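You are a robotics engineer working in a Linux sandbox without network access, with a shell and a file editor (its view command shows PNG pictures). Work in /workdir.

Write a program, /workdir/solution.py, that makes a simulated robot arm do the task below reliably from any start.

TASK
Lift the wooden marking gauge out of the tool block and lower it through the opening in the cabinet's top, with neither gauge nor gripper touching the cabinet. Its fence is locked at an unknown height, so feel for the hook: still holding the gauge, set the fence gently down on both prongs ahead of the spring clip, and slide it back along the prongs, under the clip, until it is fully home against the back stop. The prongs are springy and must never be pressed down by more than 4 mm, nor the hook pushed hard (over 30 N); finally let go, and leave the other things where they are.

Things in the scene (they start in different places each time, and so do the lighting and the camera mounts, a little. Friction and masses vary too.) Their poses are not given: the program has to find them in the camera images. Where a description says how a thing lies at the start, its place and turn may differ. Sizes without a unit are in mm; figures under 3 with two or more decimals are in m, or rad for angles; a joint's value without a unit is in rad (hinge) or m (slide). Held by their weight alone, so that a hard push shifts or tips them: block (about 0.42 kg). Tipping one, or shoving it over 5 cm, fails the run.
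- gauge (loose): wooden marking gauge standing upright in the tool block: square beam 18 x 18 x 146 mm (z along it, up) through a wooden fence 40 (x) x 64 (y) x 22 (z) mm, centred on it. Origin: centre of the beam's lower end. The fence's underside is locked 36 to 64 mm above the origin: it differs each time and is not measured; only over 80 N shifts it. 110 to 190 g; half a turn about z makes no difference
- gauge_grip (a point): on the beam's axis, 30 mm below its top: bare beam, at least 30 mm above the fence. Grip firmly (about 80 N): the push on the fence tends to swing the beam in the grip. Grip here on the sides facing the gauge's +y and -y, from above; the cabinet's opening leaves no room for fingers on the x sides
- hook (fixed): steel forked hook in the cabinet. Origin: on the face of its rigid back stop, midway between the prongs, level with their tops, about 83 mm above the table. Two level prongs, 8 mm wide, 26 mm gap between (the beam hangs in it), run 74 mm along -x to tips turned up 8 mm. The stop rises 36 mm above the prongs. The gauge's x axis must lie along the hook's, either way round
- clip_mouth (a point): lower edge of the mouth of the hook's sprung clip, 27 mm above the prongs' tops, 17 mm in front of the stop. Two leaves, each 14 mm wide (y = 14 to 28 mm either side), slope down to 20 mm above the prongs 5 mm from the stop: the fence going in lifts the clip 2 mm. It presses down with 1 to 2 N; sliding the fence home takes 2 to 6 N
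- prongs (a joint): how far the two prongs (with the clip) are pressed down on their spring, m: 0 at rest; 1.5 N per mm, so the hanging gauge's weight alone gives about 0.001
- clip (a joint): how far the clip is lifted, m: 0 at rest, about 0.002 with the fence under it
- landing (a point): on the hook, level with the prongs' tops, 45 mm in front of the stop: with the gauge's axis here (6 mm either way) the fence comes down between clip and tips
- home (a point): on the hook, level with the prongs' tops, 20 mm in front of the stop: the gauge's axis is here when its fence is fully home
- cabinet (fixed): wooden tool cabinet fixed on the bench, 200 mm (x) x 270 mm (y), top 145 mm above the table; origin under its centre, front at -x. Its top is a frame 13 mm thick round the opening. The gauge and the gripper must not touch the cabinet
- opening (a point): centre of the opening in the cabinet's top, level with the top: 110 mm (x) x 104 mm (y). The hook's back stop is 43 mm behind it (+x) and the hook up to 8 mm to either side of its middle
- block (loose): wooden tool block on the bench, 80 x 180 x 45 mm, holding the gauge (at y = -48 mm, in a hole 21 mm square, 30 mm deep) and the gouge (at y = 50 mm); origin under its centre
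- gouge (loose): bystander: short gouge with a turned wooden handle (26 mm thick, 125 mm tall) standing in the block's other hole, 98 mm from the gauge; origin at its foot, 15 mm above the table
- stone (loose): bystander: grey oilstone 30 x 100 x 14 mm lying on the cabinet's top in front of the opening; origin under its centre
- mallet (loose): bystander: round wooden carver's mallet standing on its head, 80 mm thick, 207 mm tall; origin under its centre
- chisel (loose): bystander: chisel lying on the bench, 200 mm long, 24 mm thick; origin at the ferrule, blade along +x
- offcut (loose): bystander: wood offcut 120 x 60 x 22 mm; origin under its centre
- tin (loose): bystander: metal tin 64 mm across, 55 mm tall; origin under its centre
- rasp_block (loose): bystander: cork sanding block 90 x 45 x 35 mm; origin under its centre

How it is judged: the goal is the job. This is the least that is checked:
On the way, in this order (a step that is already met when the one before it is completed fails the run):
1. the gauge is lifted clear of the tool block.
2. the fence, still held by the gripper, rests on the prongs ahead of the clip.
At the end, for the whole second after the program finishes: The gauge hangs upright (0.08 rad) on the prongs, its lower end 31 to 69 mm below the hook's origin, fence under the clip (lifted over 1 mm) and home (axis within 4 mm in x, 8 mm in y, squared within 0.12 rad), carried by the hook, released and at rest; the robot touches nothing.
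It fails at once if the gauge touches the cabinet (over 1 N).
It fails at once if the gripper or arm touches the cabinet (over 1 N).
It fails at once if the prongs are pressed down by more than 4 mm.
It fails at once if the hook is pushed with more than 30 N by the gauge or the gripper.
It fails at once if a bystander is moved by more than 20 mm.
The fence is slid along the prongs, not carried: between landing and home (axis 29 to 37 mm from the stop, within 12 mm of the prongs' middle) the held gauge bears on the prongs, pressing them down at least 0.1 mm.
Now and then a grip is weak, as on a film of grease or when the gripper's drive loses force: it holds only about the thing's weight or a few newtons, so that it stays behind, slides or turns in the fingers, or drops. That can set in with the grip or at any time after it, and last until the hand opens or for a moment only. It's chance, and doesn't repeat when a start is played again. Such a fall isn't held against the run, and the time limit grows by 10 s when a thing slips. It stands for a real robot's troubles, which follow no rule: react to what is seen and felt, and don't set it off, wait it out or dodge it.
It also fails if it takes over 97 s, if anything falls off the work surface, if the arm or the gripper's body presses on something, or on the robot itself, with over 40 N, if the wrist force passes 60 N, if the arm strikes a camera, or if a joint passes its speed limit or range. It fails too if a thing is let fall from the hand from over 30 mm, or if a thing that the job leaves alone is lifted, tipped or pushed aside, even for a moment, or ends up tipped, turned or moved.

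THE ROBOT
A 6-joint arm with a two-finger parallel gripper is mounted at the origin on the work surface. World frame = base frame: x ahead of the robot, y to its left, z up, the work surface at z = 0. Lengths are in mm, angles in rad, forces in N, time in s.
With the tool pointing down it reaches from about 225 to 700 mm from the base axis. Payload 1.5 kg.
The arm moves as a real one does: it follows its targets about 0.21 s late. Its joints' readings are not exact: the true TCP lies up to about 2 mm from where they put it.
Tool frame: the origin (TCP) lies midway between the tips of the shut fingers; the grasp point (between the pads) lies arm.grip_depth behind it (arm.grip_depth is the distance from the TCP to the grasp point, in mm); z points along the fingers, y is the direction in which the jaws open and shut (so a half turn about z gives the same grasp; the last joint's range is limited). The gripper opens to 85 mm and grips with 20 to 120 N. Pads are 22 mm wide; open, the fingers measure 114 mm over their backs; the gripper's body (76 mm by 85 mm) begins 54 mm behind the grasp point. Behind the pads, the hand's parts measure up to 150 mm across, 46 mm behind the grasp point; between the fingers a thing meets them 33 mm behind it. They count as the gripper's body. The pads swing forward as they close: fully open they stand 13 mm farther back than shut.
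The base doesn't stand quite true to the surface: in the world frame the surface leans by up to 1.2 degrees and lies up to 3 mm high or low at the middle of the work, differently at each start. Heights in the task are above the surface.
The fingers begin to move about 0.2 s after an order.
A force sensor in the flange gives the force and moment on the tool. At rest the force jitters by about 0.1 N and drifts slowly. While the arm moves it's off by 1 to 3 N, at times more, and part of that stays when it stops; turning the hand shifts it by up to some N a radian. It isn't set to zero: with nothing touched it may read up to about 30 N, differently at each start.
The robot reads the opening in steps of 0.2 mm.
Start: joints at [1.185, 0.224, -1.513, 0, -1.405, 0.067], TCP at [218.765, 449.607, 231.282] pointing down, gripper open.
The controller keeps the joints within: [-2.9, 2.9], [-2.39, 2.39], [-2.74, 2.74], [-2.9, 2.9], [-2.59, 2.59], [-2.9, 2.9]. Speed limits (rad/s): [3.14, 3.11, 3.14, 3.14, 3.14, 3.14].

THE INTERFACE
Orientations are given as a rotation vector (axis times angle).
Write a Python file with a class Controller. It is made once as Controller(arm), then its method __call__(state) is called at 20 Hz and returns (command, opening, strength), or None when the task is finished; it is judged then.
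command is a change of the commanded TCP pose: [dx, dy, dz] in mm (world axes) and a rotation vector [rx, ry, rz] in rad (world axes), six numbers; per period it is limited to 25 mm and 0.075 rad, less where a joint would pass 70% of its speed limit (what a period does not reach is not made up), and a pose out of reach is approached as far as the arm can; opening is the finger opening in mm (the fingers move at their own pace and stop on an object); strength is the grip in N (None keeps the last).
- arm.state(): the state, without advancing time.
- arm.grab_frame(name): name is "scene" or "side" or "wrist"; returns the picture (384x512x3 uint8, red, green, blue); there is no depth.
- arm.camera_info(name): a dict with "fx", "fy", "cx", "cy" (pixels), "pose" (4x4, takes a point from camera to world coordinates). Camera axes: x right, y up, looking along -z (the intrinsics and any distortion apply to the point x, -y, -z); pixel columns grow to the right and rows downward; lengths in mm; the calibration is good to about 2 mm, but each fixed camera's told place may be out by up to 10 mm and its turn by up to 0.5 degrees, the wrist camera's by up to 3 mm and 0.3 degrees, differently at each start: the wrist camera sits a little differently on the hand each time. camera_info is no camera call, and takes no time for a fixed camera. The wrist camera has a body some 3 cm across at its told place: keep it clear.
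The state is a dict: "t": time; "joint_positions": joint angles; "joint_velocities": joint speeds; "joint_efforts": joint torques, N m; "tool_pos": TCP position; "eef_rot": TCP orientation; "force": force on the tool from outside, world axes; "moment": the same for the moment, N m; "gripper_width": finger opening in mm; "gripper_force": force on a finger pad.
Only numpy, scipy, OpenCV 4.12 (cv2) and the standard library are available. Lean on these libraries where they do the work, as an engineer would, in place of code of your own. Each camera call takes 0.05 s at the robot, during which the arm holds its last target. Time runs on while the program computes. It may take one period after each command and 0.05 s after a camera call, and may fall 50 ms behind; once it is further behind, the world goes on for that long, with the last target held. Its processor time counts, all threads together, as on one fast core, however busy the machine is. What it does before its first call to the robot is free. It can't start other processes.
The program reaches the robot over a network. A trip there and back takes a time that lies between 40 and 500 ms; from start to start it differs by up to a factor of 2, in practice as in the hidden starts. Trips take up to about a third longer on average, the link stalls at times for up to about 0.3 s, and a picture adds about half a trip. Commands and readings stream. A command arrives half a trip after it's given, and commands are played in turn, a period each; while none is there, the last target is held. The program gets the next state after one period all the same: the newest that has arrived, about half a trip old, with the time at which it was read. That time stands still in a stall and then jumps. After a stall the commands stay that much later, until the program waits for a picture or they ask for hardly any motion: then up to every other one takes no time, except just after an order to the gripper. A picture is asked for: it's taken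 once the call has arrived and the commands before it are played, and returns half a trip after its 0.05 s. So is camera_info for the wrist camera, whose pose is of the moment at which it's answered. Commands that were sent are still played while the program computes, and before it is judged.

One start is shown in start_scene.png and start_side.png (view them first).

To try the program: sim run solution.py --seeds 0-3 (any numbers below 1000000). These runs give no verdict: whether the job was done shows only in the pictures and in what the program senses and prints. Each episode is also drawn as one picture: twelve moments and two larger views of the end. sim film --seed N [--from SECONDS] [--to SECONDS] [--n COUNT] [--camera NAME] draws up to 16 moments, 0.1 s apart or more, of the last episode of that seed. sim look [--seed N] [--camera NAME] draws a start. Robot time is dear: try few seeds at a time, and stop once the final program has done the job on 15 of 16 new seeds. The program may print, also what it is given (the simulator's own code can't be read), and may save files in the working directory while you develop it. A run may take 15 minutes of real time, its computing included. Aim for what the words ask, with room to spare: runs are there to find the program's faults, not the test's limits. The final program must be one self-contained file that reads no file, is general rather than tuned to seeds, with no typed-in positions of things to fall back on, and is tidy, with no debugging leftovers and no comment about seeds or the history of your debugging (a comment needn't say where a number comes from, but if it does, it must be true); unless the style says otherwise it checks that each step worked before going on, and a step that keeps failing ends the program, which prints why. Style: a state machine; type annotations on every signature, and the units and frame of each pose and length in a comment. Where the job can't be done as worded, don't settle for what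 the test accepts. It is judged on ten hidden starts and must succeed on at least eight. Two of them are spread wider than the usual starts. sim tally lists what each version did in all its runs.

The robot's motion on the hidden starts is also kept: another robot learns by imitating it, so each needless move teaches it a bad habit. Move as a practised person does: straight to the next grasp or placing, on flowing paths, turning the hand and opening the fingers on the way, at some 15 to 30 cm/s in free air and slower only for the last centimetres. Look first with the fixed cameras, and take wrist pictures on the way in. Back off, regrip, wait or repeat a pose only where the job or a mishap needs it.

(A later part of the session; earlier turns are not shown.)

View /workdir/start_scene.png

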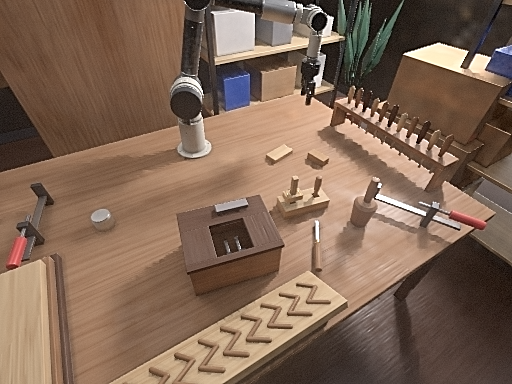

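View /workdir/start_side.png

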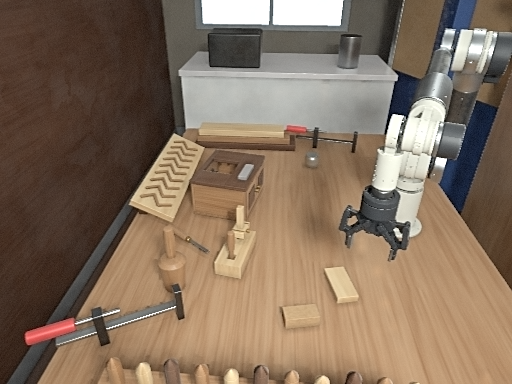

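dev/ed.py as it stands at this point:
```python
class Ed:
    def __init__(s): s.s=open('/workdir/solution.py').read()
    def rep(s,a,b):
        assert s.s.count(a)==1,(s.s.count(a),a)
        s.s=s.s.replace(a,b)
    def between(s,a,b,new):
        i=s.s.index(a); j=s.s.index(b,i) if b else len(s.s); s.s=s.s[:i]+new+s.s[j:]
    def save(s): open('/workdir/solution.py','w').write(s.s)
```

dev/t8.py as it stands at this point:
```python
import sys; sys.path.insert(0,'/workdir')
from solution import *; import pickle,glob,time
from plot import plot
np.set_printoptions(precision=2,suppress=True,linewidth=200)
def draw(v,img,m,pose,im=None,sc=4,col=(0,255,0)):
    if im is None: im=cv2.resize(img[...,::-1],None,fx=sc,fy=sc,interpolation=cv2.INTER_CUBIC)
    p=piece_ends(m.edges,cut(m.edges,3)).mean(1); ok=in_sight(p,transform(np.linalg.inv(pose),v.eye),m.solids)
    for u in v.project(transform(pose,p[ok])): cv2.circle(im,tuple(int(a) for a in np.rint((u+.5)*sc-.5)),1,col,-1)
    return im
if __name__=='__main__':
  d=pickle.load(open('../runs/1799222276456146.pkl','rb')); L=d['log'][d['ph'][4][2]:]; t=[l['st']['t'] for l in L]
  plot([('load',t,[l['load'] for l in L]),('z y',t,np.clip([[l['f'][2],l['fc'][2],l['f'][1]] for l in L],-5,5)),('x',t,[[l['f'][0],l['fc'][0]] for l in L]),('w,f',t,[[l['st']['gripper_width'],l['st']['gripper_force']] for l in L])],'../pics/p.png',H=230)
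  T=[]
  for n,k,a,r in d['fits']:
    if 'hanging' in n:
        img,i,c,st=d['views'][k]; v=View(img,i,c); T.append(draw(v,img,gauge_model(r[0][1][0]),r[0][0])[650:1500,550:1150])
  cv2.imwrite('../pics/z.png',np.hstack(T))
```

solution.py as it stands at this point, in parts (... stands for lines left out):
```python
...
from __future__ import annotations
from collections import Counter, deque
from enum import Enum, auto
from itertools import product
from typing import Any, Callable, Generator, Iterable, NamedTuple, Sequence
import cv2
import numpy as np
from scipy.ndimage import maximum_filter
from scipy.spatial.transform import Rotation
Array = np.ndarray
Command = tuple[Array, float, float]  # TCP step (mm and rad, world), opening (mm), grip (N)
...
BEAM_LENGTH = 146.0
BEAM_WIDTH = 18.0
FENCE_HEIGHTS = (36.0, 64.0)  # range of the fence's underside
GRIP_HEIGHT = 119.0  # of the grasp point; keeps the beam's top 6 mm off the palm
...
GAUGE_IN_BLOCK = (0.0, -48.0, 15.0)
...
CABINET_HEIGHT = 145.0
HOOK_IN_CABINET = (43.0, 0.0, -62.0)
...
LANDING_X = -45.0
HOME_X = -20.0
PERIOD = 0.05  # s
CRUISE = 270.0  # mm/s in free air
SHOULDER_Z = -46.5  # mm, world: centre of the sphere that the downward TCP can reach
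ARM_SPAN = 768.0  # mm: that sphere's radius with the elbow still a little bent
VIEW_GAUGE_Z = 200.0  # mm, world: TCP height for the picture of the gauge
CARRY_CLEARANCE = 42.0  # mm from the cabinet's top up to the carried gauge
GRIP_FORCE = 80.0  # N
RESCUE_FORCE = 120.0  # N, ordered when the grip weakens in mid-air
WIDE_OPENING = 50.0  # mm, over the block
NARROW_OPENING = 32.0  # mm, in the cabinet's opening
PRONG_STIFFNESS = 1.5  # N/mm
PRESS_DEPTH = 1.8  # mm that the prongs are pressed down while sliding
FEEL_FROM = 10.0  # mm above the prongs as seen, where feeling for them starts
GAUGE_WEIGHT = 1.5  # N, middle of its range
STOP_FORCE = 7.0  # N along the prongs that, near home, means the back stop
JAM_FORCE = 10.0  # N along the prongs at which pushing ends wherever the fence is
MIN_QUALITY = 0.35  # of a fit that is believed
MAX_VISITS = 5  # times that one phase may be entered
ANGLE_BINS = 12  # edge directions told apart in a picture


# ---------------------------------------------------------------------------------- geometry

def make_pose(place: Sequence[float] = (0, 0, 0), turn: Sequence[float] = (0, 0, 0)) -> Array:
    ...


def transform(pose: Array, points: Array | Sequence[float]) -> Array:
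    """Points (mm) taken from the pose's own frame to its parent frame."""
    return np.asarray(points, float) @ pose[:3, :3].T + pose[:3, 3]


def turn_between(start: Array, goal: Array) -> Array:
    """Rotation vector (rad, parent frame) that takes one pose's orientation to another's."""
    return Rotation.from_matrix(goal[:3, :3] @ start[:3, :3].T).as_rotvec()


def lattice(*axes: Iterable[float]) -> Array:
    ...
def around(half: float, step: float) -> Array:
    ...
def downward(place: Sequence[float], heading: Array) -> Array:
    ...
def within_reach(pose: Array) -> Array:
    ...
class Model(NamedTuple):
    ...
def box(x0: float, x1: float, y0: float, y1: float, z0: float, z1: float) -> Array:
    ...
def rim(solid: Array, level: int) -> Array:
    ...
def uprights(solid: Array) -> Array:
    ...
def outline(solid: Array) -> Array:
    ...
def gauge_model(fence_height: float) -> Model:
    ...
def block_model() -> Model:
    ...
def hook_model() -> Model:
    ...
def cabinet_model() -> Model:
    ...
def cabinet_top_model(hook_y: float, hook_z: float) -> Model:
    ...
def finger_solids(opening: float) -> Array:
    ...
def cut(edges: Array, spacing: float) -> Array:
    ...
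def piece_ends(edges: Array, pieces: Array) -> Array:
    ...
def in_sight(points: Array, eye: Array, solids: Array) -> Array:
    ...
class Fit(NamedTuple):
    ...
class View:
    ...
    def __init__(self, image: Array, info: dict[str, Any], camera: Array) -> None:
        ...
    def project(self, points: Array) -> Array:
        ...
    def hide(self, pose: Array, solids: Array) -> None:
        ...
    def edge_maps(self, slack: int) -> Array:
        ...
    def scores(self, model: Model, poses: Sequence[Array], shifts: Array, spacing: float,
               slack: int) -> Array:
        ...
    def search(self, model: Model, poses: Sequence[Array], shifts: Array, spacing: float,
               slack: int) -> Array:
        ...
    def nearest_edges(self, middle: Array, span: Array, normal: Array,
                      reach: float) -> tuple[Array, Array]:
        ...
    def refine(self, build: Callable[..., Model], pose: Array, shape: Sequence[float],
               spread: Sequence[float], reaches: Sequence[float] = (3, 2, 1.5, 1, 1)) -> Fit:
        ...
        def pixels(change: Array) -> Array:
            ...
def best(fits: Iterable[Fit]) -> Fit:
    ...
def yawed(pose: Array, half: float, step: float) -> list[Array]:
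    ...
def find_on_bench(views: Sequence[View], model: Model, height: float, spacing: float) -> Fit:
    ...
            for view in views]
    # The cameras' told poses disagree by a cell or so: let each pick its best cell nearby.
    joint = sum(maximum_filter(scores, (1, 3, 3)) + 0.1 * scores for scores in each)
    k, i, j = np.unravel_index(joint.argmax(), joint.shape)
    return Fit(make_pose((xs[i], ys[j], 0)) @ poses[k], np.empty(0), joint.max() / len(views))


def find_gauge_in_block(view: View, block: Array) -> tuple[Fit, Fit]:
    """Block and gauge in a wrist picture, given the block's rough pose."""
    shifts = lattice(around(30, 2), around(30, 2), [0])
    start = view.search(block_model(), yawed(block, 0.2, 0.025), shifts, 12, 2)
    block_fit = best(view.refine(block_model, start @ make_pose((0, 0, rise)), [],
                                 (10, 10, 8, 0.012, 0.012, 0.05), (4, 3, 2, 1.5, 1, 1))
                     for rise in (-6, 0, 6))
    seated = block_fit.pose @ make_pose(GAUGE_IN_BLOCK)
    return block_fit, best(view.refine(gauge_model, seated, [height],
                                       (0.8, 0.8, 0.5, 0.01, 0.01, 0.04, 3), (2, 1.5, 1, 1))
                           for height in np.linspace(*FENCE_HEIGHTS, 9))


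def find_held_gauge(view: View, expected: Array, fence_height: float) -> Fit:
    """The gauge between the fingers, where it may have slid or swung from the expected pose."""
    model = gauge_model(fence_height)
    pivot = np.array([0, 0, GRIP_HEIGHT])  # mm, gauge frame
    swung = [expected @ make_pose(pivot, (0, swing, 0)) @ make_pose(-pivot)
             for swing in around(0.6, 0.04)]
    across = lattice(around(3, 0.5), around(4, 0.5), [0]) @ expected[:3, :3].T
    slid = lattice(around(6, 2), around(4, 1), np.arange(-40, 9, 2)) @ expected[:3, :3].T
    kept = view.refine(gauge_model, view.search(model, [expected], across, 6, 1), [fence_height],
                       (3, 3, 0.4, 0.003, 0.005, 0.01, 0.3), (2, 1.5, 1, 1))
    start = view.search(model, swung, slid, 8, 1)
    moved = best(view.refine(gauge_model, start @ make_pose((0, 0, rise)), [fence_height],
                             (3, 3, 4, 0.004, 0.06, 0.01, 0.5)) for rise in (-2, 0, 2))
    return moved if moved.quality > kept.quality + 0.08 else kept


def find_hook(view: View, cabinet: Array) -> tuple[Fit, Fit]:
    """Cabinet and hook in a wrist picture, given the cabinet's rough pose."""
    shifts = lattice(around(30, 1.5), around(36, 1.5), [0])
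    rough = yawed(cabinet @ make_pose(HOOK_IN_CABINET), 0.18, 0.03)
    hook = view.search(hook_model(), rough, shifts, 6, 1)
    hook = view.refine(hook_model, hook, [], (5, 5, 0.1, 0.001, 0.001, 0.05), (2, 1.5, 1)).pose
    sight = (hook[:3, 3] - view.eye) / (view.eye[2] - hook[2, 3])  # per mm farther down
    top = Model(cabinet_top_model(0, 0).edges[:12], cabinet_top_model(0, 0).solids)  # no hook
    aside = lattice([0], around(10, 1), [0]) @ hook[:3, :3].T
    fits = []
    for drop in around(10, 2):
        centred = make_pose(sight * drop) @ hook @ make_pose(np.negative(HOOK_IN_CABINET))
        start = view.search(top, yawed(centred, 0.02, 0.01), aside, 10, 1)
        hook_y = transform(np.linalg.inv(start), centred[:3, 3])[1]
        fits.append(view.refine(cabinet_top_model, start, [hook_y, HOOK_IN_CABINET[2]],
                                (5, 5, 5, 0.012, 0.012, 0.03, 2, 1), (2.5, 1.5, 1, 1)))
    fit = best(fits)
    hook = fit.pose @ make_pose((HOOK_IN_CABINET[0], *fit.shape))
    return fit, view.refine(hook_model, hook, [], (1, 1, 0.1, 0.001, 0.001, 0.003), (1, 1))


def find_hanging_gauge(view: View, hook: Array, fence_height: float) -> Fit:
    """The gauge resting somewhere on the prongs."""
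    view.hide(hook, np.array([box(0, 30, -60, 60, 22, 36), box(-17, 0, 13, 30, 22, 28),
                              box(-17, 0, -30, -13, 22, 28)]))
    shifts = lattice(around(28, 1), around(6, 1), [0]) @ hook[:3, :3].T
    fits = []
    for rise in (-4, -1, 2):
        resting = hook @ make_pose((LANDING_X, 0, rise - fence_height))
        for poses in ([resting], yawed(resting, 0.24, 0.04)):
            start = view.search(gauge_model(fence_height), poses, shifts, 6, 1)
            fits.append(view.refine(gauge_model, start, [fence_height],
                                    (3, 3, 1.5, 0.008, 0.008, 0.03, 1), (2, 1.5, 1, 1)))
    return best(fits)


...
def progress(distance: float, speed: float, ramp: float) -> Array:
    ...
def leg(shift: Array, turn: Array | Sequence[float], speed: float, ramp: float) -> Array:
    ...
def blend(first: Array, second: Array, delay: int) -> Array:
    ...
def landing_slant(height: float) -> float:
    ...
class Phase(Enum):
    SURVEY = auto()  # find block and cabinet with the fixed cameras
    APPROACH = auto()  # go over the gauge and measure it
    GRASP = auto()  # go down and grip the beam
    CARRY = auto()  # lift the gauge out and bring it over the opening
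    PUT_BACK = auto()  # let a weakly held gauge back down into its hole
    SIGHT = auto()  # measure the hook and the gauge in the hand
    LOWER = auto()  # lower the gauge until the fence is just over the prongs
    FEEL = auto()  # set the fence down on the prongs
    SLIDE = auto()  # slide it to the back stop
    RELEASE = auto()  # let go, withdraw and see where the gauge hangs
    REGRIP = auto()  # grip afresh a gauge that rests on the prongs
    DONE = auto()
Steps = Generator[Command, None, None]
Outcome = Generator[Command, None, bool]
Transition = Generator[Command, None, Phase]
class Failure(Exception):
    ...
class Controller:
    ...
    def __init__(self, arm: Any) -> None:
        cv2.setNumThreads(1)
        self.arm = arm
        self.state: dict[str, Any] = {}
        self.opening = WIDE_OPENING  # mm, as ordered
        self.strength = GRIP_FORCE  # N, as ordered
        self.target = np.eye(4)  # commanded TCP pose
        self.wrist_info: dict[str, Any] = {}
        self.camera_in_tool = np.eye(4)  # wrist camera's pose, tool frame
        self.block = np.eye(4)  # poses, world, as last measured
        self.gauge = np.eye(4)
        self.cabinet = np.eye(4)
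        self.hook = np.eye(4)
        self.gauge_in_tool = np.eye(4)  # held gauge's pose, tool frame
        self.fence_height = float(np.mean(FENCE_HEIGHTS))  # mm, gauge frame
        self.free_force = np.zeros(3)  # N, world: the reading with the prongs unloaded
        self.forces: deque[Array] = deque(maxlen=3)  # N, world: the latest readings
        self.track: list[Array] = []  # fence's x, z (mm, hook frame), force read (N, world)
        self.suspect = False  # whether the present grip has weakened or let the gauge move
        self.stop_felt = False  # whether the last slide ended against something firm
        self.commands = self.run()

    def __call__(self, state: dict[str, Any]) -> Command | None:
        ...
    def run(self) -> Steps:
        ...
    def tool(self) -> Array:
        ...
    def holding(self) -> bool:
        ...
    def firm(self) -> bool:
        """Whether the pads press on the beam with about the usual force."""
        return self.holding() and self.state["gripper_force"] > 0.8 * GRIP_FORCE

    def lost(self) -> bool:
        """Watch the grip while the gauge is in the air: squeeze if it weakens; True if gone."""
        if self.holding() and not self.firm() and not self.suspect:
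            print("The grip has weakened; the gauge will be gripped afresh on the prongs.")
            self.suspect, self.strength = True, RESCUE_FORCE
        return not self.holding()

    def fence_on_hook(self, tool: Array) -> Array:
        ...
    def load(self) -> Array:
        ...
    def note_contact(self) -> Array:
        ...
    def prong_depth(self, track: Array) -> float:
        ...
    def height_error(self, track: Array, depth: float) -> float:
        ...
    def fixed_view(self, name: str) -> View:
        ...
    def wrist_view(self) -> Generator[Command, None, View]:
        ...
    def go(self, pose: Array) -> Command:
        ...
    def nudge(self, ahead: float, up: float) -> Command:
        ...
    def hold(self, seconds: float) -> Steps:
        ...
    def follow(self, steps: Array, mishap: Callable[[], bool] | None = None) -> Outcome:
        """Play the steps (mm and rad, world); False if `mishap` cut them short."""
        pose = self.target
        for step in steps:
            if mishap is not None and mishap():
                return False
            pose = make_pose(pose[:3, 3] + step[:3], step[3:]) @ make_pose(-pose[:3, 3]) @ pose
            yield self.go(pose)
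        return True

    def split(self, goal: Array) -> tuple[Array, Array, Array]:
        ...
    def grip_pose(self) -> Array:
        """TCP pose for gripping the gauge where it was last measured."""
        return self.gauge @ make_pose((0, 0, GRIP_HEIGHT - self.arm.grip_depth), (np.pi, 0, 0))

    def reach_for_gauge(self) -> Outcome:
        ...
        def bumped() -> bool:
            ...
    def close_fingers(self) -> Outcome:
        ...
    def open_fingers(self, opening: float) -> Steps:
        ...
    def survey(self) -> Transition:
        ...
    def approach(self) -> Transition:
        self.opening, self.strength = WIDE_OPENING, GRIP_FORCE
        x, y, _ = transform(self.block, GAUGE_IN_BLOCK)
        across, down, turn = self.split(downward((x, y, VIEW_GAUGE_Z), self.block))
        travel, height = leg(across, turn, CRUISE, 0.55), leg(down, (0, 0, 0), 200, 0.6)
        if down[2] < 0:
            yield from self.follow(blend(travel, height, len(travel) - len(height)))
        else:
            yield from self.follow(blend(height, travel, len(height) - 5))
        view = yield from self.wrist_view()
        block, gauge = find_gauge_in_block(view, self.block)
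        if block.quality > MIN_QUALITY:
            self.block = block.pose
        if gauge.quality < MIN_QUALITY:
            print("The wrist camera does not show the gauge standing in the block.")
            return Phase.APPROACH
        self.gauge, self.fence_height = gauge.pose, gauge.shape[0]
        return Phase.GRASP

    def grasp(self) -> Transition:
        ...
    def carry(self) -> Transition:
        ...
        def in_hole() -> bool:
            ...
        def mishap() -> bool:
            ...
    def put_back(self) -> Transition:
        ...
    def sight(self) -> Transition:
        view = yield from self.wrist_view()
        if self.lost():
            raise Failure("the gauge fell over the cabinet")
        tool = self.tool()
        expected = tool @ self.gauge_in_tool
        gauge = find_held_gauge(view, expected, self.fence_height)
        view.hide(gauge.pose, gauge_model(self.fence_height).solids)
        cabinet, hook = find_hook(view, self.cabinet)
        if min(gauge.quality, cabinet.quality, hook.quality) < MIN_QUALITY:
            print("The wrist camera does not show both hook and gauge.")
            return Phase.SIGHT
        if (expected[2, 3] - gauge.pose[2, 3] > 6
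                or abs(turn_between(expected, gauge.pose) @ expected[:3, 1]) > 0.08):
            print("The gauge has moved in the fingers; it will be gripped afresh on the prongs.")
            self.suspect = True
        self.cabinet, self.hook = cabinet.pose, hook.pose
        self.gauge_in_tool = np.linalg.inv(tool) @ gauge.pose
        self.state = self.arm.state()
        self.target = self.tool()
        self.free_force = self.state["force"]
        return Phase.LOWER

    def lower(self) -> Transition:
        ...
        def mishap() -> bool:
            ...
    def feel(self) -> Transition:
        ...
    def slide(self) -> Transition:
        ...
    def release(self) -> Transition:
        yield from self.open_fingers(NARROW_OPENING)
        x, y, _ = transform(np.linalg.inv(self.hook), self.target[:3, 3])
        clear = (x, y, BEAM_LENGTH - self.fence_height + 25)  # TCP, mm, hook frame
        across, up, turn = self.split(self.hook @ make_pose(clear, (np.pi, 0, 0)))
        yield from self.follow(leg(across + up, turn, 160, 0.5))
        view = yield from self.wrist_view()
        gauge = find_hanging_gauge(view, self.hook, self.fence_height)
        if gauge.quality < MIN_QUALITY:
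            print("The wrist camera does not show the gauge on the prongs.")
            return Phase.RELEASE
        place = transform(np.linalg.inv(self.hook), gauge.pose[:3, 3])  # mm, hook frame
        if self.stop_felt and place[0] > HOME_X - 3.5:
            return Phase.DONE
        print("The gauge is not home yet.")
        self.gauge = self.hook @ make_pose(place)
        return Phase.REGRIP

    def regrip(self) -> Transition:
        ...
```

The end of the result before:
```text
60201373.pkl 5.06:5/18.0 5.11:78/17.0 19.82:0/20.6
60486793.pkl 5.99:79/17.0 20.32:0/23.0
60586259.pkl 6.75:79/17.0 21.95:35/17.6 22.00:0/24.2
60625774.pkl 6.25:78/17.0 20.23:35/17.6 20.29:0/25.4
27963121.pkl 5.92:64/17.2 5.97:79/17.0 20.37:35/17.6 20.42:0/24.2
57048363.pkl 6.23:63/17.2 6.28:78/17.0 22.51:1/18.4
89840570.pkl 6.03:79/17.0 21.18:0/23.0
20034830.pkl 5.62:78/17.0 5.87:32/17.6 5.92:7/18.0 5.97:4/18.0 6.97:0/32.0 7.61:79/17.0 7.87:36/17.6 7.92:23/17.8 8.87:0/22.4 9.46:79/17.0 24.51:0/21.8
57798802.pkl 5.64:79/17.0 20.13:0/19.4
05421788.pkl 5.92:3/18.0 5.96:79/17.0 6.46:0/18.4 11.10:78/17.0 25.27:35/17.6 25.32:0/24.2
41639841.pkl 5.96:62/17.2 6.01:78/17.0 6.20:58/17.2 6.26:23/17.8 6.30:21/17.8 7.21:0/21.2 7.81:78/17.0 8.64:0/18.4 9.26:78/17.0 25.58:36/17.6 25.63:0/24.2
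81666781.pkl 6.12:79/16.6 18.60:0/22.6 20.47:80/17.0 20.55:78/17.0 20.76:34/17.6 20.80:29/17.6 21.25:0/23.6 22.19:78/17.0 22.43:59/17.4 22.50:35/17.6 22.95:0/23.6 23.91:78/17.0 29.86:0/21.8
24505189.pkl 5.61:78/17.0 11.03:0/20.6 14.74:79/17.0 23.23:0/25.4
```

```bash
cd /workdir/dev; python3 - <<'E'
from ed import Ed
e=Ed()
e.rep("WIDE_OPENING = 50.0","WIDE_OPENING = 44.0")
e.rep("FEEL_FROM = 10.0","FEEL_FROM = 9.0")
e.rep("MAX_VISITS = 5","MAX_VISITS = 6")
e.rep("> 0.8 * GRIP_FORCE","> 0.9 * GRIP_FORCE")
e.rep("lattice(around(30, 2), around(30, 2), [0])","lattice(around(36, 2), around(36, 2), [0])")
e.rep("lattice(around(30, 1.5), around(36, 1.5), [0])","lattice(around(36, 1.5), around(45, 1.5), [0])")
e.rep('''print("The grip has weakened; the gauge will be gripped afresh on the prongs.")''','''print("The grip has weakened in mid-air.")''')
e.rep('''print("The gauge has moved in the fingers; it will be gripped afresh on the prongs.")''','''print("The gauge has moved in the fingers.")''')
e.rep('''        self.fence_height = float''','''        self.jaw_middle = 0.0  # mm, tool y: where the wrist camera sees a gripped beam
        self.fence_height = float''')
e.rep('''        return self.gauge @ make_pose((0, 0, GRIP_HEIGHT - self.arm.grip_depth), (np.pi, 0, 0))''',
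'''        tcp = (0, self.jaw_middle, GRIP_HEIGHT - self.arm.grip_depth)  # mm, gauge frame
        return self.gauge @ make_pose(tcp, (np.pi, 0, 0))''')
e.rep('''        self.cabinet, self.hook = cabinet.pose, hook.pose
        self.gauge_in_tool = np.linalg.inv(tool) @ gauge.pose
''','''        # Block and cabinet lean with the bench: the mean of the two fits is the better guess.
        lean = np.cross(hook.pose[:3, 2], self.block[:3, 2]) / 2  # rad, world
        self.cabinet, self.hook = cabinet.pose, moved_by(hook.pose, np.r_[0, 0, 0, lean])
        self.gauge_in_tool = np.linalg.inv(tool) @ gauge.pose
        self.jaw_middle = transform(self.gauge_in_tool, (0, 0, self.fence_height))[1]
''')
e.rep('''            pose = make_pose(pose[:3, 3] + step[:3], step[3:]) @ make_pose(-pose[:3, 3]) @ pose
''','''            pose = moved_by(pose, step)
''')
e.rep('''def turn_between(''','''def moved_by(pose: Array, step: Array) -> Array:
    """The pose shifted by step[:3] (mm) and turned on the spot by step[3:] (rad), parent axes."""
    return make_pose(pose[:3, 3] + step[:3], step[3:]) @ make_pose(-pose[:3, 3]) @ pose


def turn_between(''')
e.rep('''        place = transform(np.linalg.inv(self.hook), gauge.pose[:3, 3])  # mm, hook frame
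        if self.stop_felt and place[0] > HOME_X - 3.5:
            return Phase.DONE
        print("The gauge is not home yet.")
        self.gauge = self.hook @ make_pose(place)
''','''        x, _, z = transform(np.linalg.inv(self.hook), gauge.pose[:3, 3])  # mm, hook frame
        if self.stop_felt and x > HOME_X - 3.5:
            return Phase.DONE
        print("The gauge is not home yet.")
        self.gauge = self.hook @ make_pose((x, 0, z))  # the closing pads centre and square it
''')
e.save()
E
cat > t11.py <<'E'
from t8 import *
rng=np.random.default_rng(0); R=[]
def bad(img,mode):
    if mode==0: return img
    g={1:.35,2:1.35}[mode]; return np.clip(img*g+rng.normal(0,2.5,img.shape),0,255).astype(np.uint8)
def jit(p,s=1): return make_pose((*rng.uniform(-12,12,2)*s,0))@p@make_pose(turn=(0,0,rng.uniform(-.06,.06)))
for f in sorted(glob.glob('../runs/*'))[2:]:
    d=pickle.load(open(f,'rb')); F={}
    for n,k,a,r in d['fits']: F[n]=(k,a,r)
    print(f[-10:],'qd',[round(float(np.abs(v[3]['joint_velocities']).max()),3) for v in d['views'][2:]])
    for mode in(0,1,2):
        def V(k):
            img,i,c,st=d['views'][k]; v=View(bad(img,mode),i,c)
            if k>1: v.hide(make_pose(st['tool_pos'],st['eef_rot']),finger_solids(st['gripper_width']))
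            return v
        vs=[V(0),V(1)]; c0=find_on_bench(vs,cabinet_model(),145,35); b0=find_on_bench(vs,block_model(),0,22)
        k,a,r=F['find_gauge_in_block']; b,g0=find_gauge_in_block(V(k),jit(b0.pose)); h=g0.shape[0]; e=[np.linalg.norm(b0.pose[:2,3]-r[0][0][:2,3]),*(g0.pose[:3,3]-r[1][0][:3,3]),h-r[1][1][0]]
        k,a,r=F['find_held_gauge']; v=V(k); g=find_held_gauge(v,a[0],h); v.hide(g.pose,gauge_model(h).solids); c,hk=find_hook(v,jit(c0.pose))
        e+=[*(transform(g.pose,(0,0,h))-transform(r[0][0],(0,0,r[0][1][0])))]; r=F['find_hook'][2]; e+=[np.linalg.norm(c0.pose[:2,3]-r[0][0][:2,3]),*(hk.pose[:3,3]-r[1][0][:3,3])]
        hg=find_hanging_gauge(V(F['find_hanging_gauge'][0]),hk.pose,h); e+=[transform(np.linalg.inv(hk.pose),hg.pose[:3,3])[0]+20]
        R.append([mode]+e+[x.quality for x in(c0,b0,b,g0,g,c,hk,hg)])
    k,a,r=F['find_gauge_in_block']; v=V(k)
    print('   absent q',best(v.refine(gauge_model,r[1][0]@make_pose((-5,-120,0)),[h],(0.8,0.8,0.5,0.01,0.01,0.04,3),(2,1.5,1,1)) for h in np.linspace(36,64,9)).quality, find_hanging_gauge(V(F['find_hook'][0]),F['find_hook'][2][1][0]@make_pose((40,0,0)),50).quality)
R=np.array(R)
print('coarseB gx gy gz h | fx fy fz | coarseC hx hy hz | hang')
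for m in(0,1,2): S=R[R[:,0]==m]; print(m,'max',np.abs(S[:,1:14]).max(0),'\n  minq',S[:,14:].min(0))
E
OMP_NUM_THREADS=1 python3 t11.py
```

```text
441923.pkl qd [0.002, 0.007, 0.001]
   absent q 0.23531986933688576 0.38719392843232886
456146.pkl qd [0.005, 0.004, 0.001, 0.009, 0.001, 0.004]
   absent q 0.25028189191071104 0.31336205338108925
596597.pkl qd [0.005, 0.006, 0.004]
   absent q 0.2583836204738611 0.3380521287212852
622955.pkl qd [0.003, 0.003, 0.003]
   absent q 0.23751383303889667 0.4311457958099203
201373.pkl qd [0.005, 0.005, 0.011]
   absent q 0.20073743891575307 0.368843897280574
486793.pkl qd [0.011, 0.007, 0.005]
   absent q 0.22035063565072163 0.3683100549868533
586259.pkl qd [0.006, 0.011, 0.002]
   absent q 0.2339792051424277 0.494202632235562
625774.pkl qd [0.006, 0.009, 0.003]
   absent q 0.20063578083788441 0.3502761453305755
963121.pkl qd [0.005, 0.01, 0.002]
   absent q 0.2289102514944761 0.47635772171226737
048363.pkl qd [0.009, 0.006, 0.004]
   absent q 0.24910075979677218 0.41722173612853275
840570.pkl qd [0.007, 0.005, 0.002]
   absent q 0.2300069471002888 0.4054880367919378
034830.pkl qd [0.005, 0.005, 0.006]
   absent q 0.20620677069291493 0.33402388843975295
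798802.pkl qd [0.006, 0.007, 0.003]
   absent q 0.22097156206121452 0.4292364334354444
421788.pkl qd [0.006, 0.004, 0.008, 0.003]
   absent q 0.2176197269915569 0.42705917562944223
639841.pkl qd [0.005, 0.007, 0.003]
   absent q 0.21885054998657283 0.4466529039968971
666781.pkl qd [0.007, 0.004, 0.01]
   absent q 0.2177189078507284 0.45957146143662314
505189.pkl qd [0.005, 0.007, 0.003, 0.01]
   absent q 0.20217969765349633 0.37521078677632935
coarseB gx gy gz h | fx fy fz | coarseC hx hy hz | hang
0 max [17.    0.28  1.01  2.24  1.44  0.39  0.19  1.46 21.01  0.69  0.46  2.31  2.42] 
  minq [0.55 0.52 0.44 0.48 0.56 0.59 0.68 0.51]
1 max [17.    0.5   1.37  1.46  1.78  0.4   0.22  1.77 21.04  0.92  0.82  9.48  2.93] 
  minq [0.47 0.45 0.46 0.48 0.57 0.57 0.64 0.51]
2 max [17.    4.78  1.77  6.05 31.86 17.72  0.16 32.77 21.01  0.88  0.37  3.34  3.69] 
  minq [0.53 0.53 0.39 0.44 0.53 0.59 0.7  0.51]
```

```bash
cd /workdir/dev; cat > t12.py <<'E'
from t8 import *
rng=np.random.default_rng(1); import solution as S
def bad(img,g): return np.clip(img*g+rng.normal(0,2.5,img.shape),0,255).astype(np.uint8)
ob=S.best; last=[]
def spy(f):
    f=list(f); last[:]=f; return ob(f)
S.best=spy
for f in sorted(glob.glob('../runs/*')):
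    d=pickle.load(open(f,'rb')); F={}
    for n,k,a,r in d['fits']: F[n]=(k,a,r)
    for g in (1,.35,1.35):
        k,a,r=F['find_hook']; img,i,c,st=d['views'][k]; v=View(bad(img,g),i,c); v.hide(make_pose(st['tool_pos'],st['eef_rot']),finger_solids(18)); G=F['find_held_gauge'][2][0]; v.hide(G[0],gauge_model(G[1][0]).solids)
        cb,hk=find_hook(v,a[0]); z0=r[0][0][2,3]
        far=[x for x in last if abs(x.pose[2,3]-z0)>4]; near=[x for x in last if abs(x.pose[2,3]-z0)<=4]
        m=ob(near).quality-(ob(far).quality if far else 0)
        if m<.04: print(f[-10:],g,'cab',[(round(x.pose[2,3]-z0,1).item(),round(x.quality,2),round(x.pose[2,0],3).item(),round(x.pose[2,1],3).item()) for x in sorted(last,key=lambda x:-x.quality)[:5]])
        k,a,r=F['find_gauge_in_block']; img,i,c,st=d['views'][k]; v=View(bad(img,g),i,c); v.hide(make_pose(st['tool_pos'],st['eef_rot']),finger_solids(50))
        find_gauge_in_block(v,a[0]); h=r[1][1][0]
        far=[x for x in last if abs(x.shape[0]-h)>4]; near=[x for x in last if abs(x.shape[0]-h)<=4]
        m=(ob(near).quality if near else 0)-(ob(far).quality if far else 0)
        if m<.06: print(f[-10:],g,'h',round(h,1),[(round(x.shape[0],1).item(),round(x.quality,2)) for x in sorted(last,key=lambda x:-x.quality)[:5]])
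E
python3 t12.py
```

```text
441923.pkl 0.35 cab [(0.1, 0.67, 0.008, -0.012), (0.1, 0.67, 0.008, -0.011), (0.1, 0.67, 0.008, -0.011), (2.4, 0.65, 0.013, 0.013), (6.2, 0.63, 0.014, 0.002)]
622955.pkl 1 cab [(3.1, 0.59, -0.008, -0.001), (3.2, 0.59, -0.01, -0.004), (2.1, 0.58, 0.003, -0.011), (2.2, 0.57, 0.002, -0.013), (15.9, 0.57, -0.002, 0.027)]
622955.pkl 1 h 62.0 [(62.1, 0.54), (62.4, 0.54), (61.5, 0.54), (57.0, 0.48), (39.0, 0.37)]
622955.pkl 0.35 cab [(3.3, 0.58, -0.01, -0.006), (3.3, 0.58, -0.01, -0.006), (2.6, 0.57, 0.004, -0.008), (9.8, 0.57, -0.009, -0.005), (10.4, 0.57, -0.007, 0.001)]
201373.pkl 0.35 h 38.6 [(39.0, 0.53), (39.9, 0.52), (40.8, 0.51), (42.5, 0.51), (44.1, 0.48)]
201373.pkl 1.35 h 38.6 [(39.3, 0.57), (38.8, 0.57), (39.8, 0.56), (40.5, 0.56), (43.4, 0.54)]
486793.pkl 0.35 cab [(-3.3, 0.63, -0.001, -0.021), (-0.2, 0.63, -0.005, -0.007), (-0.2, 0.63, -0.005, -0.007), (-0.2, 0.63, -0.006, -0.007), (-2.3, 0.62, -0.014, -0.009)]
486793.pkl 1.35 h 40.4 [(39.0, 0.56), (40.5, 0.56), (39.5, 0.55), (41.5, 0.54), (44.6, 0.51)]
586259.pkl 1 h 42.1 [(42.1, 0.51), (41.6, 0.5), (41.1, 0.5), (36.9, 0.45), (58.6, 0.39)]
586259.pkl 0.35 h 42.1 [(37.4, 0.48), (41.3, 0.47), (41.9, 0.47), (45.8, 0.46), (46.5, 0.45)]
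586259.pkl 1.35 h 42.1 [(42.4, 0.53), (42.0, 0.53), (41.4, 0.53), (36.6, 0.5), (47.6, 0.42)]
625774.pkl 0.35 h 56.9 [(56.8, 0.53), (58.5, 0.52), (55.8, 0.52), (57.4, 0.52), (54.0, 0.51)]
625774.pkl 1.35 cab [(2.7, 0.71, -0.012, 0.017), (0.1, 0.7, -0.013, -0.021), (0.1, 0.7, -0.013, -0.023), (-0.0, 0.69, -0.014, -0.006), (5.6, 0.67, -0.016, -0.007)]
963121.pkl 0.35 cab [(-0.1, 0.58, -0.004, -0.003), (-0.0, 0.58, -0.008, -0.004), (3.1, 0.57, 0.011, -0.003), (3.1, 0.57, 0.008, -0.006), (-0.4, 0.56, -0.004, -0.007)]
840570.pkl 0.35 h 62.0 [(63.0, 0.56), (62.5, 0.56), (61.8, 0.56), (49.9, 0.51), (47.2, 0.49)]
034830.pkl 1 cab [(0.0, 0.61, -0.005, -0.007), (0.1, 0.6, -0.005, -0.007), (-1.9, 0.59, 0.003, -0.0), (-1.9, 0.58, 0.003, 0.0), (-2.2, 0.58, -0.003, -0.003)]
034830.pkl 1 h 58.0 [(58.0, 0.49), (58.5, 0.49), (59.0, 0.49), (55.6, 0.45), (53.5, 0.43)]
034830.pkl 0.35 cab [(0.6, 0.6, -0.004, -0.012), (-0.1, 0.59, -0.004, -0.007), (-0.2, 0.59, -0.005, -0.007), (5.3, 0.58, -0.005, 0.005), (5.3, 0.58, -0.005, 0.004)]
034830.pkl 0.35 h 58.0 [(60.3, 0.46), (59.9, 0.45), (53.9, 0.45), (51.9, 0.45), (56.7, 0.45)]
034830.pkl 1.35 cab [(0.0, 0.6, -0.006, -0.005), (-0.0, 0.6, -0.006, -0.005), (-0.0, 0.6, -0.006, -0.005), (-1.9, 0.59, 0.001, 0.001), (-1.9, 0.59, 0.0, 0.001)]
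798802.pkl 0.35 cab [(-0.1, 0.64, 0.002, -0.02), (-0.1, 0.64, 0.002, -0.02), (5.9, 0.62, 0.005, -0.0), (5.9, 0.62, 0.005, -0.0), (-2.4, 0.61, -0.001, -0.011)]
798802.pkl 1.35 cab [(0.1, 0.66, 0.002, -0.018), (0.1, 0.66, 0.002, -0.018), (0.1, 0.66, 0.002, -0.018), (5.9, 0.63, 0.004, -0.001), (5.9, 0.63, 0.004, -0.001)]
421788.pkl 1 h 60.0 [(59.6, 0.55), (60.4, 0.55), (58.1, 0.55), (60.8, 0.54), (51.4, 0.53)]
421788.pkl 0.35 cab [(0.1, 0.59, -0.001, -0.002), (0.0, 0.59, 0.001, -0.002), (3.4, 0.58, 0.009, 0.0), (0.8, 0.57, 0.006, 0.005), (-0.0, 0.56, -0.007, -0.005)]
421788.pkl 0.35 h 60.0 [(61.2, 0.54), (60.9, 0.54), (61.9, 0.54), (55.3, 0.51), (40.4, 0.4)]
421788.pkl 1.35 h 60.0 [(61.1, 0.56), (57.5, 0.56), (61.7, 0.55), (55.9, 0.55), (55.7, 0.54)]
639841.pkl 0.35 h 42.7 [(44.9, 0.49), (43.4, 0.46), (37.5, 0.46), (42.5, 0.45), (48.7, 0.4)]
505189.pkl 1 cab [(2.1, 0.59, -0.003, -0.007), (2.1, 0.59, -0.003, -0.007), (-0.0, 0.59, -0.001, -0.001), (0.0, 0.59, 0.003, 0.0), (1.8, 0.58, 0.0, -0.007)]
505189.pkl 1 h 58.1 [(57.8, 0.49), (58.4, 0.49), (59.0, 0.48), (54.3, 0.44), (53.4, 0.44)]
505189.pkl 0.35 cab [(7.3, 0.57, -0.01, 0.002), (7.4, 0.57, -0.01, 0.003), (2.0, 0.57, -0.003, -0.007), (1.9, 0.57, -0.004, -0.006), (1.9, 0.56, -0.003, -0.006)]
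505189.pkl 0.35 h 58.1 [(57.1, 0.5), (57.6, 0.49), (58.2, 0.49), (54.0, 0.44), (50.5, 0.42)]
505189.pkl 1.35 cab [(0.1, 0.59, 0.002, -0.0), (2.0, 0.59, -0.003, -0.006), (2.0, 0.59, -0.003, -0.006), (2.0, 0.59, -0.004, -0.006), (0.1, 0.59, 0.003, 0.0)]
505189.pkl 1.35 h 58.1 [(57.4, 0.49), (59.4, 0.49), (58.6, 0.49), (54.6, 0.45), (53.8, 0.44)]
```

```bash
cd /workdir/dev; cat > t13.py <<'E'
from t8 import *
rng=np.random.default_rng(1); import solution as S
def bad(img,g): return img if g==1 else np.clip(img*g+rng.normal(0,2.5,img.shape),0,255).astype(np.uint8)
out=[];T=[]
for f in sorted(glob.glob('../runs/*')):
    d=pickle.load(open(f,'rb')); F={}
    for n,k,a,r in d['fits']: F[n]=(k,a,r)
    ph={}
    for p in d['ph']: ph.setdefault(p[0],p[2])
    if 'feel' not in ph: continue
    L=[l for l in d['log'][ph['slide']:ph['slide']+80] if -38<l['f'][0]<-30 and (l['git']==d['log'][ph['feel']]['git']).all()]
    if not L: continue
    for gain in (1,.35,1.35):
        def V(k):
            img,i,c,st=d['views'][k]; v=View(bad(img,gain),i,c); v.tool=make_pose(st['tool_pos'],st['eef_rot']); v.hide(v.tool,finger_solids(st['gripper_width'])); v.img=img; return v
        k,a,r=F['find_gauge_in_block']; b,g0=find_gauge_in_block(V(k),a[0]); h0=g0.shape[0]; dz=g0.pose[2,3]-r[1][0][2,3]
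        k,a,r=F['find_held_gauge']; v=V(k); g=find_held_gauge(v,make_pose((0,0,dz))@a[0],h0); h=g.shape[0]; v.hide(g.pose,gauge_model(h).solids)
        c,hk=find_hook(v,F['find_hook'][1][0],b.pose) if find_hook.__code__.co_argcount==3 else find_hook(v,F['find_hook'][1][0])
        git=np.linalg.inv(v.tool)@g.pose
        zc=np.mean([transform(np.linalg.inv(hk.pose)@make_pose(l['st']['tool_pos'],l['st']['eef_rot'])@git,(0,0,h))[2]+l['load'][2]/1.5 for l in L])
        n=b.pose[:3,2]; n2=(n+c.pose[:3,2])/2; D=c.pose[:3,3]-b.pose[:3,3]
        out.append((zc,D@n-145,D@n2-145,h-h0,g.pose[2,3]-a[0][2,3]-dz,c.quality,g.quality))
        if gain==1 and f[-10:-4] in('622955','034830','963121'): T.append(draw(v,v.img,cabinet_top_model(*c.shape),c.pose,sc=2))
out=np.array(out).reshape(-1,3,7)
for j,n in enumerate(['contact','dz_blk','dz_avg','dh','dzheld','qc','qg']): print(n,'mean',out[...,j].mean(0),'sd',out[...,j].std(0),'min',out[...,j].min(0),'max',out[...,j].max(0))
print(out[:,0,0])
cv2.imwrite('../pics/z.png',np.hstack(T[:2]))
E
python3 t13.py
```

View /workdir/pics/z.png

```text
contact mean [1.53 0.51 0.94] sd [1.39 2.08 1.49] min [-0.34 -4.54 -1.87] max [4.61 3.45 3.45]
dz_blk mean [-1.38 -1.33 -1.01] sd [2.34 3.06 3.14] min [ -7.23  -7.91 -10.71] max [3.38 7.07 4.9 ]
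dz_avg mean [-3.39 -2.5  -2.42] sd [2.88 4.16 3.92] min [ -8.99  -9.38 -11.39] max [1.22 7.38 3.71]
dh mean [0.   0.01 0.02] sd [0.09 0.08 0.09] min [-0.19 -0.17 -0.22] max [0.19 0.14 0.14]
dzheld mean [0.24 0.61 0.07] sd [0.66 1.2  1.04] min [-0.34 -0.3  -3.17] max [2.47 3.94 2.59]
qc mean [0.66 0.64 0.66] sd [0.04 0.04 0.04] min [0.59 0.57 0.59] max [0.71 0.71 0.72]
qg mean [0.64 0.62 0.64] sd [0.04 0.05 0.06] min [0.56 0.5  0.53] max [0.72 0.7  0.72]
[ 2.17  3.07  3.59  1.17 -0.25  4.61  0.15 -0.34  0.82  2.72  2.02 -0.14  0.59  1.34  0.95  2.59  1.  ]
```

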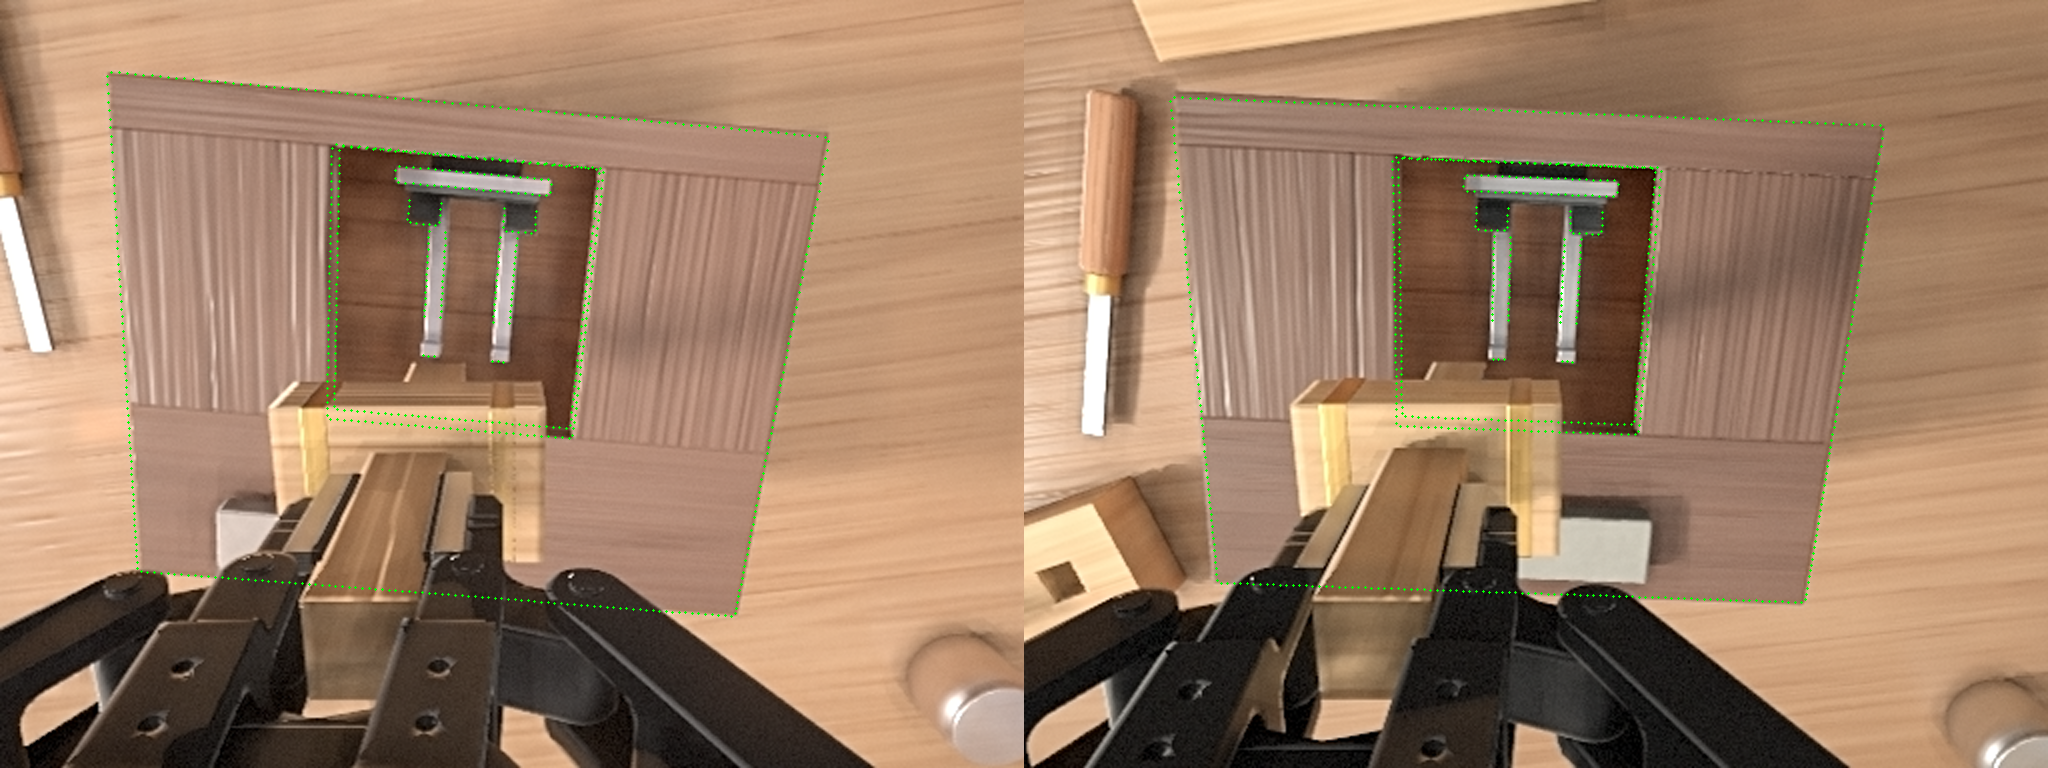

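```bash
cd /workdir/dev; cat > t14.py <<'E'
from t8 import *
def model(hy,hz,xb,xf,w,hx):
    m=cabinet_top_model(hy,hz); e=m.edges.copy(); e[:4]=rim(box(xf,xb,-w,w,-13,0),1); e[12:,:,0]+=hx; return Model(e,m.solids*[.999,.97,1] if 0 else m.solids)
res={}
for f in sorted(glob.glob('../runs/*')):
    d=pickle.load(open(f,'rb')); F={}
    for n,k,a,r in d['fits']: F[n]=(k,a,r)
    k,a,r=F['find_hook']; img,i,c,st=d['views'][k]; K=np.array([[i['fx'],0,i['cx']],[0,i['fy'],i['cy']],[0,0,1]]); row=[]
    for k1 in(-.06,-.03,0,.03):
        v=View(cv2.remap(img,*cv2.initUndistortRectifyMap(K,np.array([k1,0,0,0]),None,K,(512,384),cv2.CV_32F),cv2.INTER_CUBIC),i,c); v.hide(make_pose(st['tool_pos'],st['eef_rot']),finger_solids(18)); G=F['find_held_gauge'][2][0]; v.hide(G[0],gauge_model(G[1][0]).solids)
        cb,hk=find_hook(v,a[0]); fr=v.refine(model,cb.pose,[*cb.shape,73.5,-134.5,135.5,0],(3,3,3,.01,.01,.01,2,2,2,2,2,2),(2,1.5,1,1,1))
        res.setdefault(k1,[]).append([cb.quality,cb.pose[2,3]-r[0][0][2,3],fr.quality,fr.pose[2,3]-r[0][0][2,3],*fr.shape[1:],cb.pose[2,0]*100,cb.pose[2,1]*100])
for k1,x in res.items(): print(k1,np.mean(x,0),np.std(x,0))
print(np.array(res[-.06])[:,0],np.array(res[-.03])[:,0],np.array(res[0])[:,0],np.array(res[.03])[:,0],sep='\n')
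E
python3 t14.py
```

```text
-0.06 [   0.62    3.34    0.66    2.66  -62.45   73.89 -134.5   135.8    -0.35    0.45   -0.12] [0.03 2.14 0.03 1.93 0.68 0.55 0.   0.7  0.3  0.83 1.58]
-0.03 [   0.64    1.81    0.68    1.45  -62.29   73.75 -134.5   135.63   -0.26    0.17   -0.27] [0.03 1.33 0.04 1.65 0.69 0.55 0.   0.45 0.26 0.87 1.07]
0 [   0.65    0.18    0.69   -0.18  -61.9    73.83 -134.5   135.65   -0.12   -0.14   -0.64] [0.04 0.68 0.05 0.92 0.66 0.44 0.   0.48 0.25 0.75 1.16]
0.03 [   0.67   -1.75    0.68   -1.74  -61.74   73.72 -134.5   135.49    0.01   -0.38   -1.43] [0.05 0.57 0.04 0.86 0.84 0.45 0.   0.35 0.23 0.75 1.33]
[0.65 0.59 0.64 0.61 0.63 0.6  0.65 0.63 0.65 0.67 0.59 0.64 0.64 0.56 0.58 0.59 0.61 0.63 0.58]
[0.67 0.63 0.65 0.62 0.61 0.58 0.66 0.67 0.67 0.68 0.63 0.67 0.68 0.6  0.61 0.63 0.66 0.68 0.59]
[0.67 0.66 0.69 0.69 0.63 0.59 0.66 0.65 0.7  0.69 0.6  0.68 0.71 0.61 0.66 0.6  0.67 0.72 0.59]
[0.65 0.64 0.7  0.69 0.63 0.59 0.66 0.66 0.72 0.72 0.59 0.71 0.72 0.65 0.7  0.59 0.7  0.74 0.63]
```

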